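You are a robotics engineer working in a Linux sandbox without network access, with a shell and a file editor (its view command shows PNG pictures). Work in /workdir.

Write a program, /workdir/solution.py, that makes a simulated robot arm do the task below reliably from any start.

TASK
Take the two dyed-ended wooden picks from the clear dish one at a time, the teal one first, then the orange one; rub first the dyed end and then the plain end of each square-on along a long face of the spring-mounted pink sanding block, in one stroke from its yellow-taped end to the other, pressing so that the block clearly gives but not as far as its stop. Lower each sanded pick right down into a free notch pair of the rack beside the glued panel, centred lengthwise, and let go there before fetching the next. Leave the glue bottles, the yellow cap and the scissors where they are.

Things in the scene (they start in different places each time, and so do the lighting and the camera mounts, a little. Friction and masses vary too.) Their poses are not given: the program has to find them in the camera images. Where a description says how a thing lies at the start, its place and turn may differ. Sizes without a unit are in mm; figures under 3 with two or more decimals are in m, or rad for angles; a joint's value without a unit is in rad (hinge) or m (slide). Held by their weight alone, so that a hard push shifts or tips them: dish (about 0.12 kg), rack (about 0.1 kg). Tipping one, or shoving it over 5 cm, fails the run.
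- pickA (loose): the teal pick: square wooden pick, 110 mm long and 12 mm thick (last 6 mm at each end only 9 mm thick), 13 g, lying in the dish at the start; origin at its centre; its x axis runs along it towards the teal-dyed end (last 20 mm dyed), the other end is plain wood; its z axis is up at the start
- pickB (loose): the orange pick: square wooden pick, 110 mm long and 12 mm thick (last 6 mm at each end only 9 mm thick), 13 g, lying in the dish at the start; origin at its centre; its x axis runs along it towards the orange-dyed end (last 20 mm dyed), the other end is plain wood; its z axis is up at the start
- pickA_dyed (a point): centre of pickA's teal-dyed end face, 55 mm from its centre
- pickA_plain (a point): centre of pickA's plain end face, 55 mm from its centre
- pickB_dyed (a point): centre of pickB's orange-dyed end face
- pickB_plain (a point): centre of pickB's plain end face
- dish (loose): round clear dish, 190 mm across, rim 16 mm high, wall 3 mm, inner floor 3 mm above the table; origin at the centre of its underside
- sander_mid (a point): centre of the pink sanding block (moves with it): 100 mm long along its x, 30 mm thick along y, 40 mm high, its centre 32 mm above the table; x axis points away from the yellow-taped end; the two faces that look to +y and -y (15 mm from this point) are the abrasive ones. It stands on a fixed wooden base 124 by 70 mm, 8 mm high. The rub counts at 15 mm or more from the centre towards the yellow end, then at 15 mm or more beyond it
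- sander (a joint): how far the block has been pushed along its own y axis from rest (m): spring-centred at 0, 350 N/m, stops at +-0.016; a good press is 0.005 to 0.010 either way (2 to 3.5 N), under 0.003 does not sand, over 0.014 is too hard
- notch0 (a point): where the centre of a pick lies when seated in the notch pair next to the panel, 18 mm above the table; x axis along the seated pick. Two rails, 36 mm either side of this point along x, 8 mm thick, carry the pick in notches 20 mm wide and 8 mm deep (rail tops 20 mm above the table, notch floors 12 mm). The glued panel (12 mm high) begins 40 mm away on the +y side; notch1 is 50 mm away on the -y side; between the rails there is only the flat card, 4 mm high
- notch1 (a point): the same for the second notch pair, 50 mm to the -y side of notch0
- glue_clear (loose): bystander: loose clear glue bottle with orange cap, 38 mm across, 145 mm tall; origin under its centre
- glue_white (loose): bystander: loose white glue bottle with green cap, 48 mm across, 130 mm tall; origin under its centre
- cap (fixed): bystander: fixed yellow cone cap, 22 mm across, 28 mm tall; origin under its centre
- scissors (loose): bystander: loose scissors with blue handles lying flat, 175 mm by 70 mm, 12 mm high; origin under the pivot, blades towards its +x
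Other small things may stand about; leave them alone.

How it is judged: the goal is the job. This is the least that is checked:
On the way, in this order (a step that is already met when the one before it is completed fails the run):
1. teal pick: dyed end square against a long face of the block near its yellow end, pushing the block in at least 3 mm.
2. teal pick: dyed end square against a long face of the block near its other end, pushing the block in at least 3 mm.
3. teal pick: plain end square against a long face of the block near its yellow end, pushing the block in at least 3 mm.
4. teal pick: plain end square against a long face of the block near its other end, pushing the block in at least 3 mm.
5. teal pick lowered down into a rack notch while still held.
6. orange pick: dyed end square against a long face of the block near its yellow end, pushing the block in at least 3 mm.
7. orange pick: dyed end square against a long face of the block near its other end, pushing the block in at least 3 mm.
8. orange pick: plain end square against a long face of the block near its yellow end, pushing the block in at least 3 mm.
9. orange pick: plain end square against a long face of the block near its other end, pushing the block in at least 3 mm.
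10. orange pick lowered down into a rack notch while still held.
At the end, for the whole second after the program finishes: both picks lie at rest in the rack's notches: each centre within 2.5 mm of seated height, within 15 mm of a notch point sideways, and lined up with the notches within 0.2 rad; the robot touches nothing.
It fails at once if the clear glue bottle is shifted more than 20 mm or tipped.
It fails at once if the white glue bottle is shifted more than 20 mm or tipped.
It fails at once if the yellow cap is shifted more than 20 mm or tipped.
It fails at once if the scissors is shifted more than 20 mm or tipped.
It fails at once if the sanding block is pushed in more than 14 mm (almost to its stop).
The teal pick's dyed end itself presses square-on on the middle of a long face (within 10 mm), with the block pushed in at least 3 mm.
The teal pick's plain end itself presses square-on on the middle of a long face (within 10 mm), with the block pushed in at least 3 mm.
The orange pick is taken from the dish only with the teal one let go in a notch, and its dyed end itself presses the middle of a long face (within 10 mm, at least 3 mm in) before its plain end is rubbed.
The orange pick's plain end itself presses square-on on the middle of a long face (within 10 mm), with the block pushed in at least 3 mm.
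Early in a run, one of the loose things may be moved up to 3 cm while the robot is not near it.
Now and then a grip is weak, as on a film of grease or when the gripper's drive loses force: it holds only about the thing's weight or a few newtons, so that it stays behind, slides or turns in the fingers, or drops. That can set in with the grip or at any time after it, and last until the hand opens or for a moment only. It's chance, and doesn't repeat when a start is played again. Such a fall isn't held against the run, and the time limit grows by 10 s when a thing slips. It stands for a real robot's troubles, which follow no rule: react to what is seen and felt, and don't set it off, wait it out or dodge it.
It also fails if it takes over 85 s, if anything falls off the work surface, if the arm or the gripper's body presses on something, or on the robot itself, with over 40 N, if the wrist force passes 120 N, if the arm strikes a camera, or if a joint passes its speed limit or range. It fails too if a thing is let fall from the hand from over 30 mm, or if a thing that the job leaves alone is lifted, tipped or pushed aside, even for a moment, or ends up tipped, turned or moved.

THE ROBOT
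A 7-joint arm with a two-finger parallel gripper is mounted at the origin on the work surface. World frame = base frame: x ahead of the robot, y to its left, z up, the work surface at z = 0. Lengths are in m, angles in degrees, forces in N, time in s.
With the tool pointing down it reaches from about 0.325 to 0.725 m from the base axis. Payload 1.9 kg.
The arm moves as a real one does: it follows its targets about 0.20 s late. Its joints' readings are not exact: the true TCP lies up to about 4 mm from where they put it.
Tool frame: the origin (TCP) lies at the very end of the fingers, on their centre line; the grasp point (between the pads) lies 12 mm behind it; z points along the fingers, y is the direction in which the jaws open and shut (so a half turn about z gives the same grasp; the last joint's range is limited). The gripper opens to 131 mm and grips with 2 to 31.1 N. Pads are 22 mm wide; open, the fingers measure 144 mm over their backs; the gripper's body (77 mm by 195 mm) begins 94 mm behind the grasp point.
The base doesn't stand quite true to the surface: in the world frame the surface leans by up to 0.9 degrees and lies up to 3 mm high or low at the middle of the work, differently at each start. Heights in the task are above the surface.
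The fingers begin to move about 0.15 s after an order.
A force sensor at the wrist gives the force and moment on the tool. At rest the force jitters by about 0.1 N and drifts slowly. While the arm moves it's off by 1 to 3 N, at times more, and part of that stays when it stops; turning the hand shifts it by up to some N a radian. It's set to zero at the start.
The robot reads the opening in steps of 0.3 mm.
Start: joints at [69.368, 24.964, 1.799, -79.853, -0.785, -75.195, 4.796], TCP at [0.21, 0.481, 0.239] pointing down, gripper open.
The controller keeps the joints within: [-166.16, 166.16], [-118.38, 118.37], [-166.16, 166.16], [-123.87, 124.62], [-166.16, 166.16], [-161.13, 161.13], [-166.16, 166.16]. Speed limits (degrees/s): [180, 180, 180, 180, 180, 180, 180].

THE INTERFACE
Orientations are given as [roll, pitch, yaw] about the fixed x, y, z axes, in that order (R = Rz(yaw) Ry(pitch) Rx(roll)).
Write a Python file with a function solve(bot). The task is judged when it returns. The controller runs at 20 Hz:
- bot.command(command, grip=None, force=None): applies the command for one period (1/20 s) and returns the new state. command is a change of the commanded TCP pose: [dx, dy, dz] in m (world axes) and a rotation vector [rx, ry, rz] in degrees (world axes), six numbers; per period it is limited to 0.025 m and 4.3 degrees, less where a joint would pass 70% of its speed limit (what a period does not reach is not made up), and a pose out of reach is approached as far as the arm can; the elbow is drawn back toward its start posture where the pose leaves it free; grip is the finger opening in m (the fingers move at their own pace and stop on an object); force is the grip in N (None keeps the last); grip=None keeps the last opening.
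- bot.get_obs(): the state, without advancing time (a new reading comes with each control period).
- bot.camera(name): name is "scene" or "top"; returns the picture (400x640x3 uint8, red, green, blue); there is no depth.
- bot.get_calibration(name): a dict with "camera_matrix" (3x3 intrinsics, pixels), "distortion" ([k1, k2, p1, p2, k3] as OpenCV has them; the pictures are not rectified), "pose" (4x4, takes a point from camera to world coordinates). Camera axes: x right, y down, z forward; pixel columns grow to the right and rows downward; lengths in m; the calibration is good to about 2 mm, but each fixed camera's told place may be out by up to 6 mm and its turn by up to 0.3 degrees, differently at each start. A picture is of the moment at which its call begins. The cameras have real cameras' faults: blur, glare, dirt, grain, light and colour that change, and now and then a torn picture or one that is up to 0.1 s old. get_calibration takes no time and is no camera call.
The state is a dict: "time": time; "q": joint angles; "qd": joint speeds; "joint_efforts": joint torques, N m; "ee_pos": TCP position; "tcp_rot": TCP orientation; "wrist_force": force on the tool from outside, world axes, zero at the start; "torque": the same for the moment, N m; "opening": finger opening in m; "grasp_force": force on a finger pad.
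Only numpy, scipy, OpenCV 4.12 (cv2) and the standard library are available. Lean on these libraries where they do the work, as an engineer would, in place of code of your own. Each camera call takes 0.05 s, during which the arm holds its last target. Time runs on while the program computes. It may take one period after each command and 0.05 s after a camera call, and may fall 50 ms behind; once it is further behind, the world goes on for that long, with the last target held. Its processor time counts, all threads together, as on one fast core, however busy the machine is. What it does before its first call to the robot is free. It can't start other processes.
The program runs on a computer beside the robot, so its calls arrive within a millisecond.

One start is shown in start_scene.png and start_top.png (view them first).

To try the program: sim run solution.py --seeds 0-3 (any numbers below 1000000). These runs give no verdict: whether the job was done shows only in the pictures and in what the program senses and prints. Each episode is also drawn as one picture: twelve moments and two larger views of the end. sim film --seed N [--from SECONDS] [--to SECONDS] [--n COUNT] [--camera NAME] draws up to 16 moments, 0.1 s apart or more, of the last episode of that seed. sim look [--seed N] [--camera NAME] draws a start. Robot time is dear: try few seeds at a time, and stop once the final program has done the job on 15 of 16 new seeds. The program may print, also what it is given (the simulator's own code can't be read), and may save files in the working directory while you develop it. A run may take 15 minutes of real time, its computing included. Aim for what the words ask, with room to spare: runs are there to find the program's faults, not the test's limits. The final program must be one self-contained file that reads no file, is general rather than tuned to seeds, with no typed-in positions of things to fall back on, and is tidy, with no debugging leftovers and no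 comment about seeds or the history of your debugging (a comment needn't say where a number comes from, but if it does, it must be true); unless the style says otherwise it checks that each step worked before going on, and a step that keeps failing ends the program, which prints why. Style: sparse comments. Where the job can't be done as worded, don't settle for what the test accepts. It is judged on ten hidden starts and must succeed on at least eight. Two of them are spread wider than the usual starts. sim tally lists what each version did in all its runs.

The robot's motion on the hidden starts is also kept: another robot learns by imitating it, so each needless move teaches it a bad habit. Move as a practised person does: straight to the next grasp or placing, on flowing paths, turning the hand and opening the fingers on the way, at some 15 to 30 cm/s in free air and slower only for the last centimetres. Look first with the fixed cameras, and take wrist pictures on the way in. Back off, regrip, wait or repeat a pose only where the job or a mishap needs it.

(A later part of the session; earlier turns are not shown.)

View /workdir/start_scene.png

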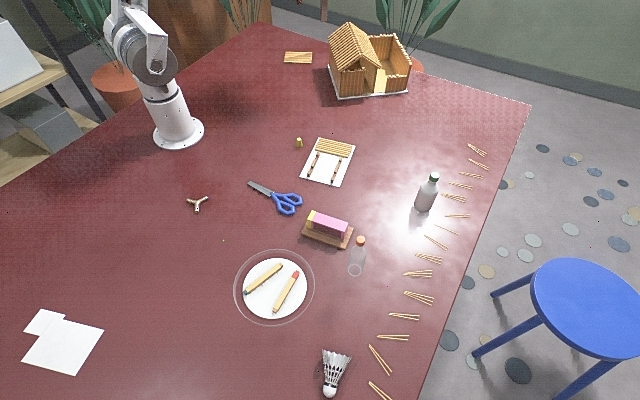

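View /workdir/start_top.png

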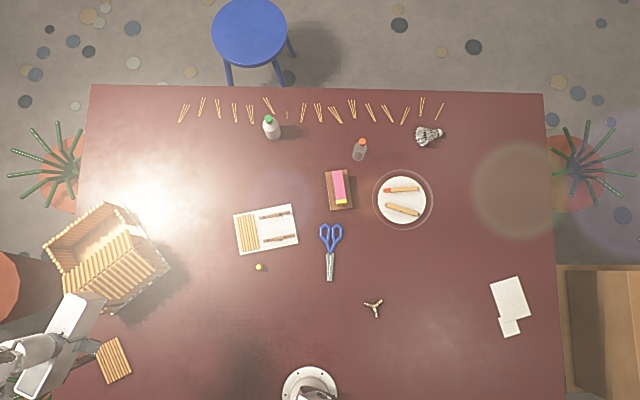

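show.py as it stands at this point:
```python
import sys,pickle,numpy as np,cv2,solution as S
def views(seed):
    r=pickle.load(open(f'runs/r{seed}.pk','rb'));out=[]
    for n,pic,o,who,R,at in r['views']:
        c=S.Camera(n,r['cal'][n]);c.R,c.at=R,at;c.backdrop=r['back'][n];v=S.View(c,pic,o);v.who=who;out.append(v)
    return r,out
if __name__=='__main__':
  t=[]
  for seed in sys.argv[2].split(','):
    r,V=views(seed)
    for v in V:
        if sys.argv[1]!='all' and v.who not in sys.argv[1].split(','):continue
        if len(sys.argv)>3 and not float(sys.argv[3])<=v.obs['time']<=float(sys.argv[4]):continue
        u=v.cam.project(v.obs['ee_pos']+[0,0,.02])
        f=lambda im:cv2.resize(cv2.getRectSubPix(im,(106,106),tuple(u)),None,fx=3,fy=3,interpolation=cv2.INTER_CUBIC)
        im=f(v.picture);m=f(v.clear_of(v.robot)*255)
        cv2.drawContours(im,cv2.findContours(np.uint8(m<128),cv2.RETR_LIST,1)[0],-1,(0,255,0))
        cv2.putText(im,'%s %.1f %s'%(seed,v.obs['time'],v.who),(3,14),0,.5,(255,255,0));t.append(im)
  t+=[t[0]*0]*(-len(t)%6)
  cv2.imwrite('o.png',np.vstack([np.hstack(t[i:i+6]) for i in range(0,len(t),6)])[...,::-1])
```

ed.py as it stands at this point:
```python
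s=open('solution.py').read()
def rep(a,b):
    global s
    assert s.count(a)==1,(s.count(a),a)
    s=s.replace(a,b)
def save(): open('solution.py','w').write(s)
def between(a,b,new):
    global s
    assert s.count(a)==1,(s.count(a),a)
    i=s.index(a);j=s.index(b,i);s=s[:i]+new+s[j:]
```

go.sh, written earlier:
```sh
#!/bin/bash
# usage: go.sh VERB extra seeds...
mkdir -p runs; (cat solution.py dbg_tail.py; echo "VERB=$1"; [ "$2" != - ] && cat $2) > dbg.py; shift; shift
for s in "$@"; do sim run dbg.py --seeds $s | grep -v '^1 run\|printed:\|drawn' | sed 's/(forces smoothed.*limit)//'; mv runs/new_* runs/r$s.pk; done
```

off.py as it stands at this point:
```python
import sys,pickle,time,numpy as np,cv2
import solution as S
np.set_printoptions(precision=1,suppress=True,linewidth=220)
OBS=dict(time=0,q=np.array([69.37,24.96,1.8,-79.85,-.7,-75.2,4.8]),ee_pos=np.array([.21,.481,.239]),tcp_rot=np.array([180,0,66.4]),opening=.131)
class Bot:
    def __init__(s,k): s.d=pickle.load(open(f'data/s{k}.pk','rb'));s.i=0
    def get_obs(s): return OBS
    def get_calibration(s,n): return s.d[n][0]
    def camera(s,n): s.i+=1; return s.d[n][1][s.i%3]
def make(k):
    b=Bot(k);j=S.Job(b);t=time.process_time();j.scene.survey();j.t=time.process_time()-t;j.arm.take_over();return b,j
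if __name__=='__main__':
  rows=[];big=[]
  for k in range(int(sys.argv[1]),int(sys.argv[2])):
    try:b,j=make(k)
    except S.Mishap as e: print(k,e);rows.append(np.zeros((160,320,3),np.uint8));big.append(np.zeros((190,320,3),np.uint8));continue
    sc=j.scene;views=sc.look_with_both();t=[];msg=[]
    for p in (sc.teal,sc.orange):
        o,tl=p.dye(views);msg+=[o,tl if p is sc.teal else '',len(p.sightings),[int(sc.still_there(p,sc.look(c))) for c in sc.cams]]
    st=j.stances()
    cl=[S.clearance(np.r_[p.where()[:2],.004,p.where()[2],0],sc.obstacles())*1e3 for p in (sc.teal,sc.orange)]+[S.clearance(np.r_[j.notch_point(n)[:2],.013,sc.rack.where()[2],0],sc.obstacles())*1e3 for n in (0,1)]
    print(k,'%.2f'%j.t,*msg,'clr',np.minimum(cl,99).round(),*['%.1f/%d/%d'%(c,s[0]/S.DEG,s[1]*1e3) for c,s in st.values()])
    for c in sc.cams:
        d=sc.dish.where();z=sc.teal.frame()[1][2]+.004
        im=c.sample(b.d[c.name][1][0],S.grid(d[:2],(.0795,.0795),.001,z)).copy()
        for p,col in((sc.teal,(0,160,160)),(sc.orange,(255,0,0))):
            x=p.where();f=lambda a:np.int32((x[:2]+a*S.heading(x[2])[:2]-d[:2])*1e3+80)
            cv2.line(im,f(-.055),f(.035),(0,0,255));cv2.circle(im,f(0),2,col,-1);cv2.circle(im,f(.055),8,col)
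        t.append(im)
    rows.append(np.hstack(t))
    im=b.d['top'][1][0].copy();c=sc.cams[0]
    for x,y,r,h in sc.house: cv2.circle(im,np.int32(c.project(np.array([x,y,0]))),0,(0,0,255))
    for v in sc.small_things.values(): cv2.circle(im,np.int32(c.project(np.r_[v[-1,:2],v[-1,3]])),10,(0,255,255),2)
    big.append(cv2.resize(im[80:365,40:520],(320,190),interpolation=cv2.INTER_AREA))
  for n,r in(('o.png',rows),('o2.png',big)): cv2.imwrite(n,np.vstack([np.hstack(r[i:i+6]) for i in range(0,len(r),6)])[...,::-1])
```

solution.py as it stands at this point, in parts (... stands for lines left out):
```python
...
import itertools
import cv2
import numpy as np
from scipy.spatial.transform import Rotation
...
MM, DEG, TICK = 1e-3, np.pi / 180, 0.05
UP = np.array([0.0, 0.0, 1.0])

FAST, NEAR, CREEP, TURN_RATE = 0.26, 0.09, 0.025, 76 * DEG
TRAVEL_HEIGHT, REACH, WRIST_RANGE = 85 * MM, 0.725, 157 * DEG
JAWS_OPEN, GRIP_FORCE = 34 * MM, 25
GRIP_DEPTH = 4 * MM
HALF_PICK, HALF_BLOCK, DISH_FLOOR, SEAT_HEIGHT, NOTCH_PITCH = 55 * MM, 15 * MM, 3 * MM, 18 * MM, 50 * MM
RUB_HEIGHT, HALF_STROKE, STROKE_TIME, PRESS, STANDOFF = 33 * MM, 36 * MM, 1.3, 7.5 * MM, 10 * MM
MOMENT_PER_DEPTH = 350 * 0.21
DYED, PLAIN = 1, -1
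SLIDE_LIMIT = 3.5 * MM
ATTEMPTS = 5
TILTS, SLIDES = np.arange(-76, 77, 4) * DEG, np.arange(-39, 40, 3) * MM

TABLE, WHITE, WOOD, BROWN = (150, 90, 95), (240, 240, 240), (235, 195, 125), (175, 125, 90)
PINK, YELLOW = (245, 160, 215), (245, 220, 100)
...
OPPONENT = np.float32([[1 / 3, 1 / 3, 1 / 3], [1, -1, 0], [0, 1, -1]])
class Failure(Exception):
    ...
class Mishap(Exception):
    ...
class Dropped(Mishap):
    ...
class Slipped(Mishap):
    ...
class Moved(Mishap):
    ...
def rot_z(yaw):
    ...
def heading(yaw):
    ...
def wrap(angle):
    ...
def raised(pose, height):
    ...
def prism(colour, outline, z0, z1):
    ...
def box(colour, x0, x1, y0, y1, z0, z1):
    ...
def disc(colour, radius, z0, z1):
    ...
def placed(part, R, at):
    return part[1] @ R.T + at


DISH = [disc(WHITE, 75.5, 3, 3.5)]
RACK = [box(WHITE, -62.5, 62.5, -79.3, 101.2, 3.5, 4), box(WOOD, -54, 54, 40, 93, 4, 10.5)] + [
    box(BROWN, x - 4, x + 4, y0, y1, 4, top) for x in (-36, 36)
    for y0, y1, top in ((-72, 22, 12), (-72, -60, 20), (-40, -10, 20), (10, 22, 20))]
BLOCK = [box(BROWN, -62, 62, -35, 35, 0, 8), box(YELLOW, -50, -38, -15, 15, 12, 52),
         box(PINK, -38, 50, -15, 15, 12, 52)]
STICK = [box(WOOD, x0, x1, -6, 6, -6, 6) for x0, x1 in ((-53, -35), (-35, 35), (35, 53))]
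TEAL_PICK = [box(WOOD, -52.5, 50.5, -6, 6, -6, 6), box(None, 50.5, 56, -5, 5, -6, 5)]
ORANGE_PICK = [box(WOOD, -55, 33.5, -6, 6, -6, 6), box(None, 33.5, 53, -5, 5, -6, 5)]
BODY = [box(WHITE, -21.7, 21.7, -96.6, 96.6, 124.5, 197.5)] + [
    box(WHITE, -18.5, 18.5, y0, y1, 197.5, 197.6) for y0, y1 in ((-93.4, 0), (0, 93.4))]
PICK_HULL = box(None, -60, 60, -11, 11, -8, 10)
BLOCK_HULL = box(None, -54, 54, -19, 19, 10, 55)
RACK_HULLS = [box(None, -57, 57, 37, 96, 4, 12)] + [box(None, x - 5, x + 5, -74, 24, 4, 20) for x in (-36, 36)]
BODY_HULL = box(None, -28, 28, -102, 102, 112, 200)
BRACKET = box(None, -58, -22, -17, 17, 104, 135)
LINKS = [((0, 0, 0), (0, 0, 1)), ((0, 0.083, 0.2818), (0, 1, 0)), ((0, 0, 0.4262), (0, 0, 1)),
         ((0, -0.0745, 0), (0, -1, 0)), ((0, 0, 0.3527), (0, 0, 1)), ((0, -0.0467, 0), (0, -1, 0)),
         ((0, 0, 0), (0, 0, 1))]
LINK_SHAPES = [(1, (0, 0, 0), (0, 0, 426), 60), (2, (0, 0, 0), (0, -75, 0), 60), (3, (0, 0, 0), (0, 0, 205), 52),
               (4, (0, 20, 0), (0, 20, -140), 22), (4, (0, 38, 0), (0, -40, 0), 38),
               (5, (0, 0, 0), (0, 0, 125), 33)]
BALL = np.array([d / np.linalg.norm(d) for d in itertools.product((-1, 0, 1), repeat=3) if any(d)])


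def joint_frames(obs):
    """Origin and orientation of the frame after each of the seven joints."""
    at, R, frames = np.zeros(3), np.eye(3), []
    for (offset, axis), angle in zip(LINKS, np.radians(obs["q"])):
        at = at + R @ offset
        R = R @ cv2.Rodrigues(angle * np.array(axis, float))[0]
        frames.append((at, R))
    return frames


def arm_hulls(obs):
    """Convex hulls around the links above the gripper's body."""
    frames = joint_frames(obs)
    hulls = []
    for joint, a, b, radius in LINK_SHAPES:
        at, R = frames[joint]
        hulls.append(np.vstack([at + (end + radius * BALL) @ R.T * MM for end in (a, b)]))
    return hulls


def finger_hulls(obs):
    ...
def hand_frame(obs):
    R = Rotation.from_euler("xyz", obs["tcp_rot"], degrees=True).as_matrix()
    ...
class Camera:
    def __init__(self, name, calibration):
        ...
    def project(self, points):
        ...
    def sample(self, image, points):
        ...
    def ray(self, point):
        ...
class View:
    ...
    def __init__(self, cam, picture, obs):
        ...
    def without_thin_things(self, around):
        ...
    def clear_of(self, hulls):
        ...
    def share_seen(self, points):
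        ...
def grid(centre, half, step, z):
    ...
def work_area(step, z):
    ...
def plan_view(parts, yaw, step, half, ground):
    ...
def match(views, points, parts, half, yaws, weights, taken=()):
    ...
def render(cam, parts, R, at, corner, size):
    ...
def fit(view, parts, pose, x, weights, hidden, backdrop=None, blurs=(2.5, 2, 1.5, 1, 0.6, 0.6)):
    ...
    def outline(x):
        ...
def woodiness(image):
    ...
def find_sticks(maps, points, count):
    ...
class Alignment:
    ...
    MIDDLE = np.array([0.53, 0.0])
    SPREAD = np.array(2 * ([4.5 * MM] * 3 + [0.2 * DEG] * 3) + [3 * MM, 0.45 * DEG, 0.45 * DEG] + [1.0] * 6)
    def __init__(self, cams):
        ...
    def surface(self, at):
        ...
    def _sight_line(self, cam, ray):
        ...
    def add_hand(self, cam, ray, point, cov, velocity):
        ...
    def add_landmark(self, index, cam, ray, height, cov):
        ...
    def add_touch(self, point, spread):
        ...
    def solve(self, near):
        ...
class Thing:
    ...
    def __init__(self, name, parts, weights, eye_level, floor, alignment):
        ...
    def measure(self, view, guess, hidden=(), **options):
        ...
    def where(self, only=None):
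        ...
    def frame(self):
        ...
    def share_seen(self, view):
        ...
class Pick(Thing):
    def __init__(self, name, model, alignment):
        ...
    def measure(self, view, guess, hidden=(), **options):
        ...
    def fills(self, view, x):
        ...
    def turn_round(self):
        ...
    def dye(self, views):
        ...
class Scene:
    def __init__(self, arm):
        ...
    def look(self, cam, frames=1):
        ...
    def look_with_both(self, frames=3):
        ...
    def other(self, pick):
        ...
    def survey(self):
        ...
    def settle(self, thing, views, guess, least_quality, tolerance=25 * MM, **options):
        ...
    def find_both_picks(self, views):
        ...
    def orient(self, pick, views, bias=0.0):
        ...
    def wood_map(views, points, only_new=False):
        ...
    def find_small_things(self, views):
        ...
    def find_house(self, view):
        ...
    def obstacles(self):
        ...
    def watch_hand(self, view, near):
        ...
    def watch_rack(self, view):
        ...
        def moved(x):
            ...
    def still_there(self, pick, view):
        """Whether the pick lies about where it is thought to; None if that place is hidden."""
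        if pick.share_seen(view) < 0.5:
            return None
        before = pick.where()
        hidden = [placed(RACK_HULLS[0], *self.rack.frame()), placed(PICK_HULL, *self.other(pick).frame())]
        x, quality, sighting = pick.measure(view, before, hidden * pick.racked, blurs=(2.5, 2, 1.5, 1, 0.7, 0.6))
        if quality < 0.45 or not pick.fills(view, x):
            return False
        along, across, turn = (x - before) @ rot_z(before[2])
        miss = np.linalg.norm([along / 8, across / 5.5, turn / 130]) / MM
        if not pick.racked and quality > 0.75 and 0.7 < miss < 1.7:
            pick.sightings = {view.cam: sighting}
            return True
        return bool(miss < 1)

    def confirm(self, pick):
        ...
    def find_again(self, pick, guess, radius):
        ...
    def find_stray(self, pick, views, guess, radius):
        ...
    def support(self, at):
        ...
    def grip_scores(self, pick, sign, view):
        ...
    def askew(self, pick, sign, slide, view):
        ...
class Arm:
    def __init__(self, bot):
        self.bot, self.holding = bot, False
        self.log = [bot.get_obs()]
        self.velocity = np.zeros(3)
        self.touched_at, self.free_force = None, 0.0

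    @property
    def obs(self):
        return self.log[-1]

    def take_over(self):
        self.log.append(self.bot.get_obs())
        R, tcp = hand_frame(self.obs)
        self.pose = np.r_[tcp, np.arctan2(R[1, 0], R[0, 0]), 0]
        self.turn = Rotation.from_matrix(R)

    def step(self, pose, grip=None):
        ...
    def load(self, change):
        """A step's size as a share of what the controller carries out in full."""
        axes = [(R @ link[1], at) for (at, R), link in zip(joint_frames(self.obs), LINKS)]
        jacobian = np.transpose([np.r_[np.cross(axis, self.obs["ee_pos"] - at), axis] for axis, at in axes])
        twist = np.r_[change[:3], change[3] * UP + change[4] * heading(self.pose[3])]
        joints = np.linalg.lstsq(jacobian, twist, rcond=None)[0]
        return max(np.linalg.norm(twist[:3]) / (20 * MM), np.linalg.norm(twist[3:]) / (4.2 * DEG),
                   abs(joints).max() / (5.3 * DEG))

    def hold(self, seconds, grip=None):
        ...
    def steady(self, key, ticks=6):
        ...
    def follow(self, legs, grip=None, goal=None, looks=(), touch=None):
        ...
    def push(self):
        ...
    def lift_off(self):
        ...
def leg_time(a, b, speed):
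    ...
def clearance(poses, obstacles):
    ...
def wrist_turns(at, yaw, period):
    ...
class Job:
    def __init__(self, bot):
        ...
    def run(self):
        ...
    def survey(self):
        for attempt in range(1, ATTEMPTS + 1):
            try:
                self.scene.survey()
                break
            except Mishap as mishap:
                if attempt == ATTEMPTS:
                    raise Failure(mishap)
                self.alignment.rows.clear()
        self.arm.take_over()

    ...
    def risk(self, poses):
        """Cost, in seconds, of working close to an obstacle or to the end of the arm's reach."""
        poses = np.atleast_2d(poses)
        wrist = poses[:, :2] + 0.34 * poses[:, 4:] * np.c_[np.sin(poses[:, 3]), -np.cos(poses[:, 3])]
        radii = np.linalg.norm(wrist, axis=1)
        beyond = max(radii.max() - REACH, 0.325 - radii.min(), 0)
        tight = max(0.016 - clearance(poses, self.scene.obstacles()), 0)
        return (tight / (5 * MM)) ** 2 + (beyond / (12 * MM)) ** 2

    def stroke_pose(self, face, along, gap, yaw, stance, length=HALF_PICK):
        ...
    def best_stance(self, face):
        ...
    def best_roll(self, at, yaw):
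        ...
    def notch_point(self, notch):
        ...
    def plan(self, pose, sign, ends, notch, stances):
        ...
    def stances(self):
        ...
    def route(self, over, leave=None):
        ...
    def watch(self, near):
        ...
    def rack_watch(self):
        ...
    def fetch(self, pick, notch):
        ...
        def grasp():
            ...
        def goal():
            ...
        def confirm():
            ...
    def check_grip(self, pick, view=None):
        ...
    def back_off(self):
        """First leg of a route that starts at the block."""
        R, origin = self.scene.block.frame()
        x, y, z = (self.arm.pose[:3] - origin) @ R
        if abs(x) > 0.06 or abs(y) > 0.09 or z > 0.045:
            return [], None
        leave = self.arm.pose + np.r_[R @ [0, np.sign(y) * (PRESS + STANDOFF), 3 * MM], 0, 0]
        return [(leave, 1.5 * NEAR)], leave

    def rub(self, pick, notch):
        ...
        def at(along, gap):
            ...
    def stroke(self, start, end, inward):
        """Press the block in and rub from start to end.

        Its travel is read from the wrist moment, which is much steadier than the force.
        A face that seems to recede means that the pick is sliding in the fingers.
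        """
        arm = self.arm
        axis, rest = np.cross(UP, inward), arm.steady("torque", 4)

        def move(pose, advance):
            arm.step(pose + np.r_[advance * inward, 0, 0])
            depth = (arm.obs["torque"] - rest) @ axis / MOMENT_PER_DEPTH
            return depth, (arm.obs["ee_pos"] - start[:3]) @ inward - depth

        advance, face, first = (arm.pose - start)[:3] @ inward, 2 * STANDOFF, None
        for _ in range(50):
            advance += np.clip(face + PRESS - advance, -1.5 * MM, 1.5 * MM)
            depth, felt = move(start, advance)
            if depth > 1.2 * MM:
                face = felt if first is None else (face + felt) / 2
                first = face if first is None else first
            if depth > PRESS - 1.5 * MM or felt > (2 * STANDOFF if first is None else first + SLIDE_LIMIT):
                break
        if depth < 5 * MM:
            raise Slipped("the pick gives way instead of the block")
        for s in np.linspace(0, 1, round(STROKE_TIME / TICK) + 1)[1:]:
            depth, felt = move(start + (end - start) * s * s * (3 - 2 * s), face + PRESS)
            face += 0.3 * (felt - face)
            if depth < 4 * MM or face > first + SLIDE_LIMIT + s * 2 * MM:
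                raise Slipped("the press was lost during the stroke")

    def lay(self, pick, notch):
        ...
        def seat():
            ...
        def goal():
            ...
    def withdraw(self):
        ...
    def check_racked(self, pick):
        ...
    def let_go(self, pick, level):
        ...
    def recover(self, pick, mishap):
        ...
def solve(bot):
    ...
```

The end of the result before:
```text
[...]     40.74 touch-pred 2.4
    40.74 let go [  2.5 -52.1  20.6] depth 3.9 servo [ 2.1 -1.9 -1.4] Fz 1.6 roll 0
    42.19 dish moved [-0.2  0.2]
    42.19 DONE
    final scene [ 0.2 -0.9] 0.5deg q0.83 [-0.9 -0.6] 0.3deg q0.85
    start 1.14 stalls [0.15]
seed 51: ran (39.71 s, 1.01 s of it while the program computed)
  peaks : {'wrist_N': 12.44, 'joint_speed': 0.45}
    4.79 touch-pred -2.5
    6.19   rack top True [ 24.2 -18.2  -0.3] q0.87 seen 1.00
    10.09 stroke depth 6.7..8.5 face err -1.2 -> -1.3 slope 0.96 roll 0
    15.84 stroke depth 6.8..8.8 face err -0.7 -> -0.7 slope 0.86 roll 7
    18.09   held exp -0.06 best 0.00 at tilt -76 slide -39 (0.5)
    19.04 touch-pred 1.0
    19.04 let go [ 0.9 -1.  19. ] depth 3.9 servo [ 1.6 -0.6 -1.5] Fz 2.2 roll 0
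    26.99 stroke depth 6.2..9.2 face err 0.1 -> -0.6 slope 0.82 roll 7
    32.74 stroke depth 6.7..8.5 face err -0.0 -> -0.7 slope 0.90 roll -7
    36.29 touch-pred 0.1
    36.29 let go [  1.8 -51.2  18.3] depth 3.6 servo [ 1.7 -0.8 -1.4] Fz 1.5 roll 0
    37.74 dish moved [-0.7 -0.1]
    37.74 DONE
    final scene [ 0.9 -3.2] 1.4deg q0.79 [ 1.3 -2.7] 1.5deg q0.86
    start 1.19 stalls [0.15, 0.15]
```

```bash
cd /workdir; cat > t19.py <<'E'
import pickle,numpy as np,solution as S
np.set_printoptions(precision=1,suppress=True,linewidth=200)
at,R=S.joint_frames(dict(q=[69.368,24.964,1.799,-79.853,-0.785,-75.195,4.796]))[-1];p0=at+R[:,2]*.3386;print(p0*1e3)
for s in (24,31,39,41,45,51):
    L=pickle.load(open(f'runs/r{s}.pk','rb'))['log'];M=[o for o in L if 'cmd' in o]
    T=np.array([o['time'] for o in M]);E=np.array([o['ee_pos'] for o in M]);C=np.array([o['cmd'][:3] for o in M])
    lag=np.mean([[np.interp(T-d,T,c) for c in C.T] for d in(.05,.1,.15,.2,.25)],0).T
    print(s,'takeover-nominal',(L[1]['ee_pos']-p0)*1e3,'t0',(L[0]['ee_pos']-p0)*1e3,'median err',np.median(E-lag,0)*1e3,'first 3s',np.median((E-lag)[20:70],0)*1e3,L[1]['tcp_rot'])
from off import *
import collections
for k in range(120):
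    b,j=make(k);sc=j.scene
    d=[(t.where(sc.cams[0])-t.where(sc.cams[1]))*[1e3,1e3,57.3*(t is not sc.dish)] if len(t.sightings)==2 else np.full(3,99) for t in(sc.dish,sc.rack,sc.block)]
    if np.abs(d).max()>2 or k==45:print(k,*d)
E
export OMP_NUM_THREADS=1; python3 t19.py; python3 show.py all 45 7 16
```

View /workdir/o.png

```text
[210.2 481.1 238.5]
24 takeover-nominal [-1.3  0.1 -4.9] t0 [-1.4  0.1 -5.1] median err [1.1 0.1 5.1] first 3s [0.6 2.4 9.2] [-179.9    0.5   66.4]
31 takeover-nominal [-2.  -2.  -2.2] t0 [-2.  -2.  -2.2] median err [1.8 2.  2.6] first 3s [-2.7  9.2  6.5] [-179.9    0.4   66.4]
39 takeover-nominal [-1.2  0.5 -0.1] t0 [-1.2  0.5 -0.1] median err [ 1.  -0.7  0.9] first 3s [-2.1  8.7  3.1] [-179.9    0.    66.4]
41 takeover-nominal [-2.1 -2.  -2.2] t0 [-2.1 -2.  -2.2] median err [2.  2.1 2.9] first 3s [-1.7  9.8  6.6] [-179.9    0.4   66.4]
45 takeover-nominal [-1.4  0.5 -0.1] t0 [-1.4  0.5 -0.2] median err [ 1.6 -0.5  0.6] first 3s [-4.1  6.4  4.2] [-179.9    0.    66.5]
51 takeover-nominal [-1.2  0.5 -0.1] t0 [-1.2  0.5 -0.1] median err [ 1.1 -0.5  0.8] first 3s [0.4 0.8 5. ] [-179.9    0.    66.4]
0 [99 99 99] [ 0.4  1.8 -0.2] [ 0.9 -1.2  0.6]
4 [ 0.4 -0.2  0. ] [-2.3  0.5 -0.1] [-0.7  0.3 -0.1]
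5 [-0.  -0.2 -0. ] [ 1.5 -0.6 -0.6] [-2.5  2.9 -0. ]
7 [ 0.2 -0.  -0. ] [-0.3  0.8  0.1] [-1.  -2.5  0.1]
9 [99 99 99] [ 0.8  0.1 -0.1] [1.2 0.  0.2]
15 [ 0.  -0.4  0. ] [ 0.3  1.8 -0. ] [-2.9  2.1  0.2]
17 [ 0.2 -0.2  0. ] [-2.5  2.  -0.8] [-3.2  2.8 -0.1]
19 [ 0.2  0.3 -0. ] [ 0.2 -0.1 -0.2] [-0.4 -2.4 -0.3]
20 [-0.4  0.3  0. ] [ 0.7 -1.1  0.3] [ 4.3 -2.6  0.8]
25 [-0.1  0.4  0. ] [ 1.3 -1.   0.5] [-2.7  0.3  1.7]
29 [-0.7 -0.1 -0. ] [2.2 0.  0.5] [1.  0.3 1.2]
37 [-0.9  0.2 -0. ] [ 2.  -0.8  0.4] [ 1.3 -0.4  1.5]
40 [ 0.2  0.  -0. ] [-2.9 -4.9  0.1] [-1.8 -0.6  0.4]
43 [0.2 0.1 0. ] [-1.2 -2.2  0.3] [-0.9 -0.3  0.3]
45 [ 0.3 -0.4 -0. ] [-0.1  0.7 -0.2] [ 0.7  0.4 -0.8]
49 [-0.2  0.1 -0. ] [ 4.1 -2.  -0.1] [-0.3  0.  -0.3]
51 [99 99 99] [ 0.7  0.4 -0.8] [-0.2  1.9 -0.1]
54 [ 0.  -0.2  0. ] [-1.7 -2.3 -0.3] [0.4 1.  1. ]
56 [-0.7 -1.2  0. ] [ 0.1 -0.2 -0.1] [1.7 2.9 0.7]
63 [ 0.  -0.3 -0. ] [-2.9 -1.1  0.1] [-0.5  0.6  0.9]
66 [99 99 99] [ 0.3 -1.   0.1] [-0.8  1.   0.5]
67 [ 0.  -0.1 -0. ] [ 0.2  1.  -0.4] [0.1 2.6 0.8]
70 [-0.5  0.1  0. ] [ 4.6 -2.2 -0.9] [ 0.6 -0.2 -0.2]
71 [-0.4  0.3  0. ] [ 0.9 -1.5 -0.1] [-0.5  2.  -0.2]
72 [-0.1 -0.  -0. ] [-0.3 -3.9 -0.2] [1.1 0.8 0.2]
73 [ 0.8 -0.8 -0. ] [-2.   2.5 -0.7] [-1.6  0.6 -0.5]
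74 [-0.3  0.7 -0. ] [ 0.7 -2.3  0.2] [ 0.7 -3.3  0.9]
75 [-0.1  0.   0. ] [0.6 1.2 0.2] [-0.9 -2.1  1.1]
77 [0.4 0.3 0. ] [-1.2 -2.4 -0.2] [-1.5 -0.2  0.4]
78 [-0.1  0.5 -0. ] [ 1.  -0.4 -0.6] [ 2.6 -1.2  1.2]
79 [-0.  -0.4  0. ] [-1.2  2.1  0.1] [-0.7  1.5  0.1]
80 [-0.4  0.3 -0. ] [ 2.6 -0.5 -0.2] [ 0.7  0.1 -0.1]
82 [ 0.6 -0.2 -0. ] [-4.   0.4 -0.8] [-1.6  0.9  0. ]
83 [ 0.1  0.5 -0. ] [ 1.  -1.1 -0.8] [-0.4 -2.8  0.4]
87 [-0.4  0.2 -0. ] [ 2.4 -1.4 -0.1] [ 0.5 -0.1  0.3]
89 [ 0.2 -0.  -0. ] [-2.3  0.8 -0.8] [ 0.6 -0.2  0.4]
94 [ 0.5  0.1 -0. ] [-0.8 -1.5 -0.4] [-0.7  3.4 -0.2]
102 [ 0.   0.3 -0. ] [ 0.7  0.3 -0.2] [ 1.1 -2.8  0.2]
103 [-0.1  1.2 -0. ] [ 0.4 -1.3 -0. ] [ 0.5 -2.2 -0.7]
105 [ 0.2  0.6 -0. ] [ 1.8 -2.3 -0.1] [ 0.6 -1.  -0.1]
106 [ 0.5 -0.3 -0. ] [-2.5  0.5 -0.8] [-0.2  0.3 -0.9]
109 [ 0.1 -0.1  0. ] [-2.1  0.9  0.6] [ 0.4 -1.1  0.1]
113 [-0.  0. -0.] [ 1.   0.1 -0.3] [ 2.4 -0.3  0. ]
117 [ 0.7 -0.3 -0. ] [-2.4  1.3 -0.5] [-1.3  1.3  0.3]
```

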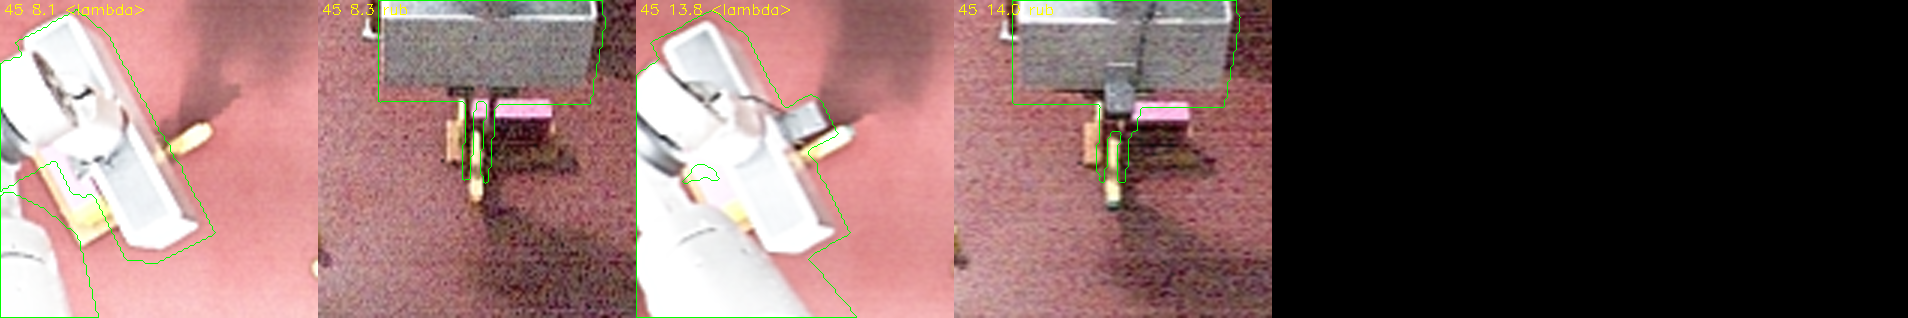

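```bash
cd /workdir; python3 - <<'E'
from ed import *
between("        self.log = [bot.get_obs()]","    def step(",'''        self.log = [bot.get_obs()]
        self.velocity = np.zeros(3)
        self.touched_at, self.free_force = None, 0.0
        # Commands add to the controller's start target, which the first readings miss by some mm.
        at_home = abs(self.obs["q"] - START_JOINTS).max() < 1.5
        wrist, R = joint_frames(START_JOINTS if at_home else self.obs["q"])[-1]
        self.turn = Rotation.from_matrix(R * [-1, 1, -1])
        self.pose = np.r_[wrist + TOOL_LENGTH * R[:, 2], self.turn.as_euler("ZYX")[0], 0]

    @property
    def obs(self):
        return self.log[-1]

''')
rep("def joint_frames(obs):","def joint_frames(joints):");rep('np.radians(obs["q"])','np.radians(joints)')
rep("frames = joint_frames(obs)",'frames = joint_frames(obs["q"])');rep("zip(joint_frames(self.obs), LINKS)",'zip(joint_frames(self.obs["q"]), LINKS)')
rep("LINK_SHAPES = ","TOOL_LENGTH = 0.3386\nSTART_JOINTS = np.array([69.368, 24.964, 1.799, -79.853, -0.785, -75.195, 4.796])\nLINK_SHAPES = ")
rep("poses[:, :2] + 0.34 *","poses[:, :2] + TOOL_LENGTH *")
rep('''                self.scene.survey()
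                break
''','''                return self.scene.survey()
''')
rep("        self.arm.take_over()\n","")
rep("7.5 * MM, 10 * MM","7.5 * MM, 12 * MM")
rep("inward, 2 * STANDOFF, None","inward, STANDOFF + 10 * MM, None")
rep("felt > (2 * STANDOFF if first is None","felt > (face if first is None")
rep("return bool(miss < 1)","return bool(miss < (1.4 if pick.racked else 1))")
rep("if abs(x) > 0.06 or abs(y) > 0.09","if abs(x) > 0.06 or abs(y) > 0.1")
save()
E
sed -i 's/;j.arm.take_over()//' off.py
python3 -c "
from off import *
j=S.Job(Bot(0));print(j.arm.pose*[1e3,1e3,1e3,57.3,1],j.arm.turn.as_euler('xyz',degrees=True))"
```

```text
[210.2 481.1 238.5  66.4   0. ] [ 0.  -0.  66.4]
```

```bash
cd /workdir; cat > inj.py <<'E'
_solve=solve
class Faulty:
    def __init__(s,b): s.b=b;s.t0=None;s.done=False;s.n=0;s.was=False
    def __getattr__(s,n): return getattr(s.b,n)
    def command(s,c,grip=None,force=None):
        t=s.b.get_obs()['time'];h=J.arm.holding
        if h and not s.was:
            s.n+=1
            if s.n==NTH:s.t0=t+DELAY
        s.was=h
        if s.t0 and t>s.t0 and not s.done:
            if MODE=='drop':
                if t<s.t0+.3: grip=.022
                else: grip=0;s.done=True;P('injected drop at',J.arm.obs['ee_pos']*1e3)
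            else:
                force=2
                if grip:s.done=True
        return s.b.command(c,grip=grip,force=force)
def solve(bot): _solve(Faulty(bot))
E
t(){ (cat inj.py; echo "MODE='$2';NTH=$3;DELAY=$4")>x.py; echo "== $@"; ./go.sh 0 x.py $1 | grep -v "touch-pred\|dish moved"; }
t 3 drop 1 1.0; t 13 drop 1 4.2; t 12 drop 2 5.7; t 19 weak 1 0; t 14 drop 1 10
```

```text
== 3 drop 1 1.0
seed 3: ran (43.52 s, 1.07 s of it while the program computed)
  peaks : {'wrist_N': 10.71, 'joint_speed': 0.53}
    7.02   rack top True [21.  -8.5 -0.3] q0.96 seen 0.99
    7.52 injected drop at [ 469.1 -100.6   82.9]
    7.8 s, teal pick: the pick has left the fingers
    15.99 stroke depth 6.2..7.6 face err 0.5 -> 0.5 slope 1.02 roll 0
    20.29 stroke depth 6.6..7.6 face err -0.9 -> -1.0 slope 0.94 roll 0
    23.24 let go [ 0.2  0.2 19.9] depth 3.6 servo [ 0.8 -0.1 -1.2] Fz 0.1 roll 0
    32.34 stroke depth 6.2..7.5 face err 1.7 -> 1.3 slope 0.93 roll 0
    36.59 stroke depth 6.2..7.6 face err -1.8 -> -1.9 slope 1.03 roll 0
    40.14 let go [ -0.3 -50.   18.1] depth 4.0 servo [ 0.  -0.  -1.4] Fz 2.0 roll 0
    41.54 DONE
    final scene [ 4.9 -0.7] 0.5deg q0.82 [-2.  -0.6] 0.1deg q0.82
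    start 1.22 stalls [0.48, 0.15]
== 13 drop 1 4.2
seed 13: ran (17.52 s, 1.47 s of it while the program computed)
  peaks : {'wrist_N': 11.16, 'joint_speed': 0.21}
    6.07   rack top True [ -6.7 -27.4   0. ] q0.93 seen 1.00
    9.67 stroke depth -0.2..7.6 face err -3.0 -> 10.3 slope 0.00 roll 0
    9.7 s, teal pick: the press was lost during the stroke
    9.77 injected drop at [408.5 339.9  28.6]
    11.49   there scene False [ 0.4 -0.3  0.3] q0.69 seen 1.0
    11.49   there scene False [ 0.6 -0.1 -0.2] q0.70 seen 1.0
    11.5 s, teal pick: the pick is no longer where it was seen
    12.81   there scene False [ 1.1 -0.2 -0.7] q0.70 seen 1.0
    12.81   there scene False [ 1.  -0.3 -0.6] q0.69 seen 1.0
    12.8 s, teal pick: the pick is no longer where it was seen
    14.08   there scene False [0.4 0.  0.1] q0.70 seen 1.0
    14.08   there scene False [ 0.4 -0.4  0.8] q0.71 seen 1.0
    14.1 s, teal pick: the pick is no longer where it was seen
    15.38   there scene False [16.3  1.  -1.8] q0.70 seen 1.0
    15.38   there top False [-16.7  -1.1   0.7] q0.87 seen 0.6
    15.38   there scene False [16.1  0.8 -1.4] q0.70 seen 1.0
    15.4 s, teal pick: the pick is no longer where it was seen
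    15.38 STOP 5 tries with the teal pick failed, the last because the pick is no longer where it was seen
    final top [-330.6  569.3] -30.4deg q0.86 [  1.7 460.6] -50.2deg q0.97
    final scene [-360.   584.2] -32.9deg q0.70 [  1.3 459.6] -49.7deg q0.95
    start 1.12 stalls [0.15, 0.47, 0.25, 0.47, 0.25, 0.47, 0.25, 0.49, 0.25]
== 12 drop 2 5.7
seed 12: stopped at 62.40 s: the program stopped with an error, or used up its computing time (62.4 s, 1.2 s of it while the program computed)
  peaks : {'wrist_N': 13.98, 'joint_speed': 0.43}
    Traceback (most recent call last):
      File "/workdir/dbg.py", line 1335, in solve
        def solve(bot): _solve(Faulty(bot))
                        ~~~~~~^^^^^^^^^^^^^
      File "/workdir/dbg.py", line 1300, in solve
        J.run();P('DONE')
        ~~~~~^^
      File "/workdir/dbg.py", line 907, in run
        self.check_racked(pick)
        ~~~~~~~~~~~~~~~~~^^^^^^
      File "/workdir/dbg.py", line 1247, in g
        r=f(self,*a,**k);post(self,r,*a,**k);return r
                         ~~~~^^^^^^^^^^^^^^^
      File "/workdir/dbg.py", line 1289, in <lambda>
      File "/workdir/dbg.py", line 432, in where
        ray, yaw, cov = self.sightings[cam]
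                        ~~~~~~~~~~~~~~^^^^^
    KeyError: <program.Camera object at 0x7fb283260d70>
    6.69   rack top True [-13.3   9.3   0.1] q0.96 seen 1.00
    10.84 stroke depth 6.5..7.4 face err 0.3 -> 0.7 slope 0.98 roll 0
    16.84 stroke depth 6.4..7.9 face err 1.6 -> 1.7 slope 0.97 roll 0
    20.74 let go [ 0.5 -0.2 18.8] depth 3.9 servo [ 0.2 -0.3 -1.3] Fz 1.7 roll 0
    30.29 stroke depth -0.2..7.8 face err 2.7 -> 12.1 slope 0.94 roll 0
    30.3 s, orange pick: the press was lost during the stroke
    30.34 injected drop at [520.3 295.6  27.1]
    38.42 stroke depth -0.1..0.3 face err -12.5 -> 11.1 slope 0.00 roll 0
    38.4 s, orange pick: the pick gives way instead of the block
    41.12 let go [ 86.1 362.7  10.6] depth 3.8 servo [-0.2  0.   1.8] Fz -0.1 roll 0
    50.50 stroke depth 6.4..7.8 face err 2.4 -> 2.4 slope 0.96 roll 0
    56.35 stroke depth 6.5..7.5 face err -0.9 -> -0.5 slope 1.01 roll 0
    60.45 let go [  0.3 -50.1  18. ] depth 3.5 servo [ 0.2 -0.2 -1.4] Fz -0.0 roll 0
    final scene [-0.9 -0.4] -0.1deg q0.82 [-0.7  0.3] 0.1deg q0.83
    start 1.24 stalls [0.15, 0.47, 0.48, 0.15]
== 19 weak 1 0
seed 19: ran (42.64 s, 0.89 s of it while the program computed)
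  peaks : {'wrist_N': 11.11, 'joint_speed': 0.48}
    8.34   rack scene True [18.5 10.3  0.3] q0.92 seen 0.79
    12.14 stroke depth 6.3..7.6 face err -1.1 -> -1.2 slope 1.00 roll 0
    18.14 stroke depth 6.3..7.8 face err 2.0 -> 1.8 slope 0.98 roll 0
    20.44   held exp 0.00 best 0.09 at tilt -24 slide -18 (0.6)
    21.39 let go [-1.  -0.1 17.1] depth 3.9 servo [-0.4 -0.1 -2.6] Fz -0.3 roll 0
    30.14 stroke depth 6.5..7.5 face err 1.1 -> 1.0 slope 1.04 roll 0
    36.04 stroke depth 6.3..7.8 face err -0.1 -> -0.5 slope 0.95 roll 0
    39.29 let go [  0.6 -50.4  18.3] depth 3.5 servo [ 0.6 -0.3 -1.4] Fz 1.4 roll 0
    40.69 DONE
    final scene [-0.9 -0.1] 0.1deg q0.84 [-1.  -0.1] -0.1deg q0.84
    start 1.19 stalls [0.15]
== 14 drop 1 10
seed 14: ran (32.86 s, 1.81 s of it while the program computed)
  peaks : {'wrist_N': 9.44, 'joint_speed': 0.3}
    8.47   rack scene True [21.4 -6.   0.1] q0.96 seen 1.00
    12.32 stroke depth 6.3..8.0 face err -1.0 -> -1.3 slope 0.91 roll -7
    16.62 stroke depth 6.4..7.5 face err 0.5 -> 0.9 slope 0.98 roll 0
    16.88 injected drop at [600.6 116.5  27.4]
    17.2 s, teal pick: the pick has left the fingers
    18.46   there scene False [18.6  5.7  0.2] q0.80 seen 1.0
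    18.46   there scene False [19.1  6.  -0.1] q0.81 seen 1.0
    18.5 s, teal pick: the pick is no longer where it was seen
    22.92   there scene False [25.1  7.   1.6] q0.63 seen 1.0
    22.92   there top False [20.8 -6.5  1.7] q0.77 seen 1.0
    22.92   there scene False [25.3 13.2  1.5] q0.77 seen 1.0
    22.92   there top False [-11.3  -6.6   1.5] q0.87 seen 0.9
    22.9 s, teal pick: the pick is no longer where it was seen
    27.17   there scene False [22.   8.6  2.1] q0.68 seen 1.0
    29.4 s, teal pick: the fingers did not close on the pick
    30.75   there scene False [19.   5.8  1.5] q0.85 seen 1.0
    30.75   there top False [ -2.2 -13.7   2.1] q0.91 seen 0.8
    30.75   there scene False [20.6  4.3  1.7] q0.75 seen 1.0
    30.75   there top False [ -8.3 -14.6   1.9] q0.87 seen 0.8
    30.8 s, teal pick: the pick is no longer where it was seen
    30.75 STOP 5 tries with the teal pick failed, the last because the pick is no longer where it was seen
    final top [ 57.7 114.4] 40.5deg q0.90 [ -63.2 -191.4] 76.9deg q0.97
    final scene [59.1 93. ] 39.6deg q0.83 [ -63.3 -192.2] 76.6deg q0.93
    start 1.27 stalls [0.48, 0.25, 0.46, 0.5, 0.25, 0.45, 0.5, 0.15, 0.48, 0.25]
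```

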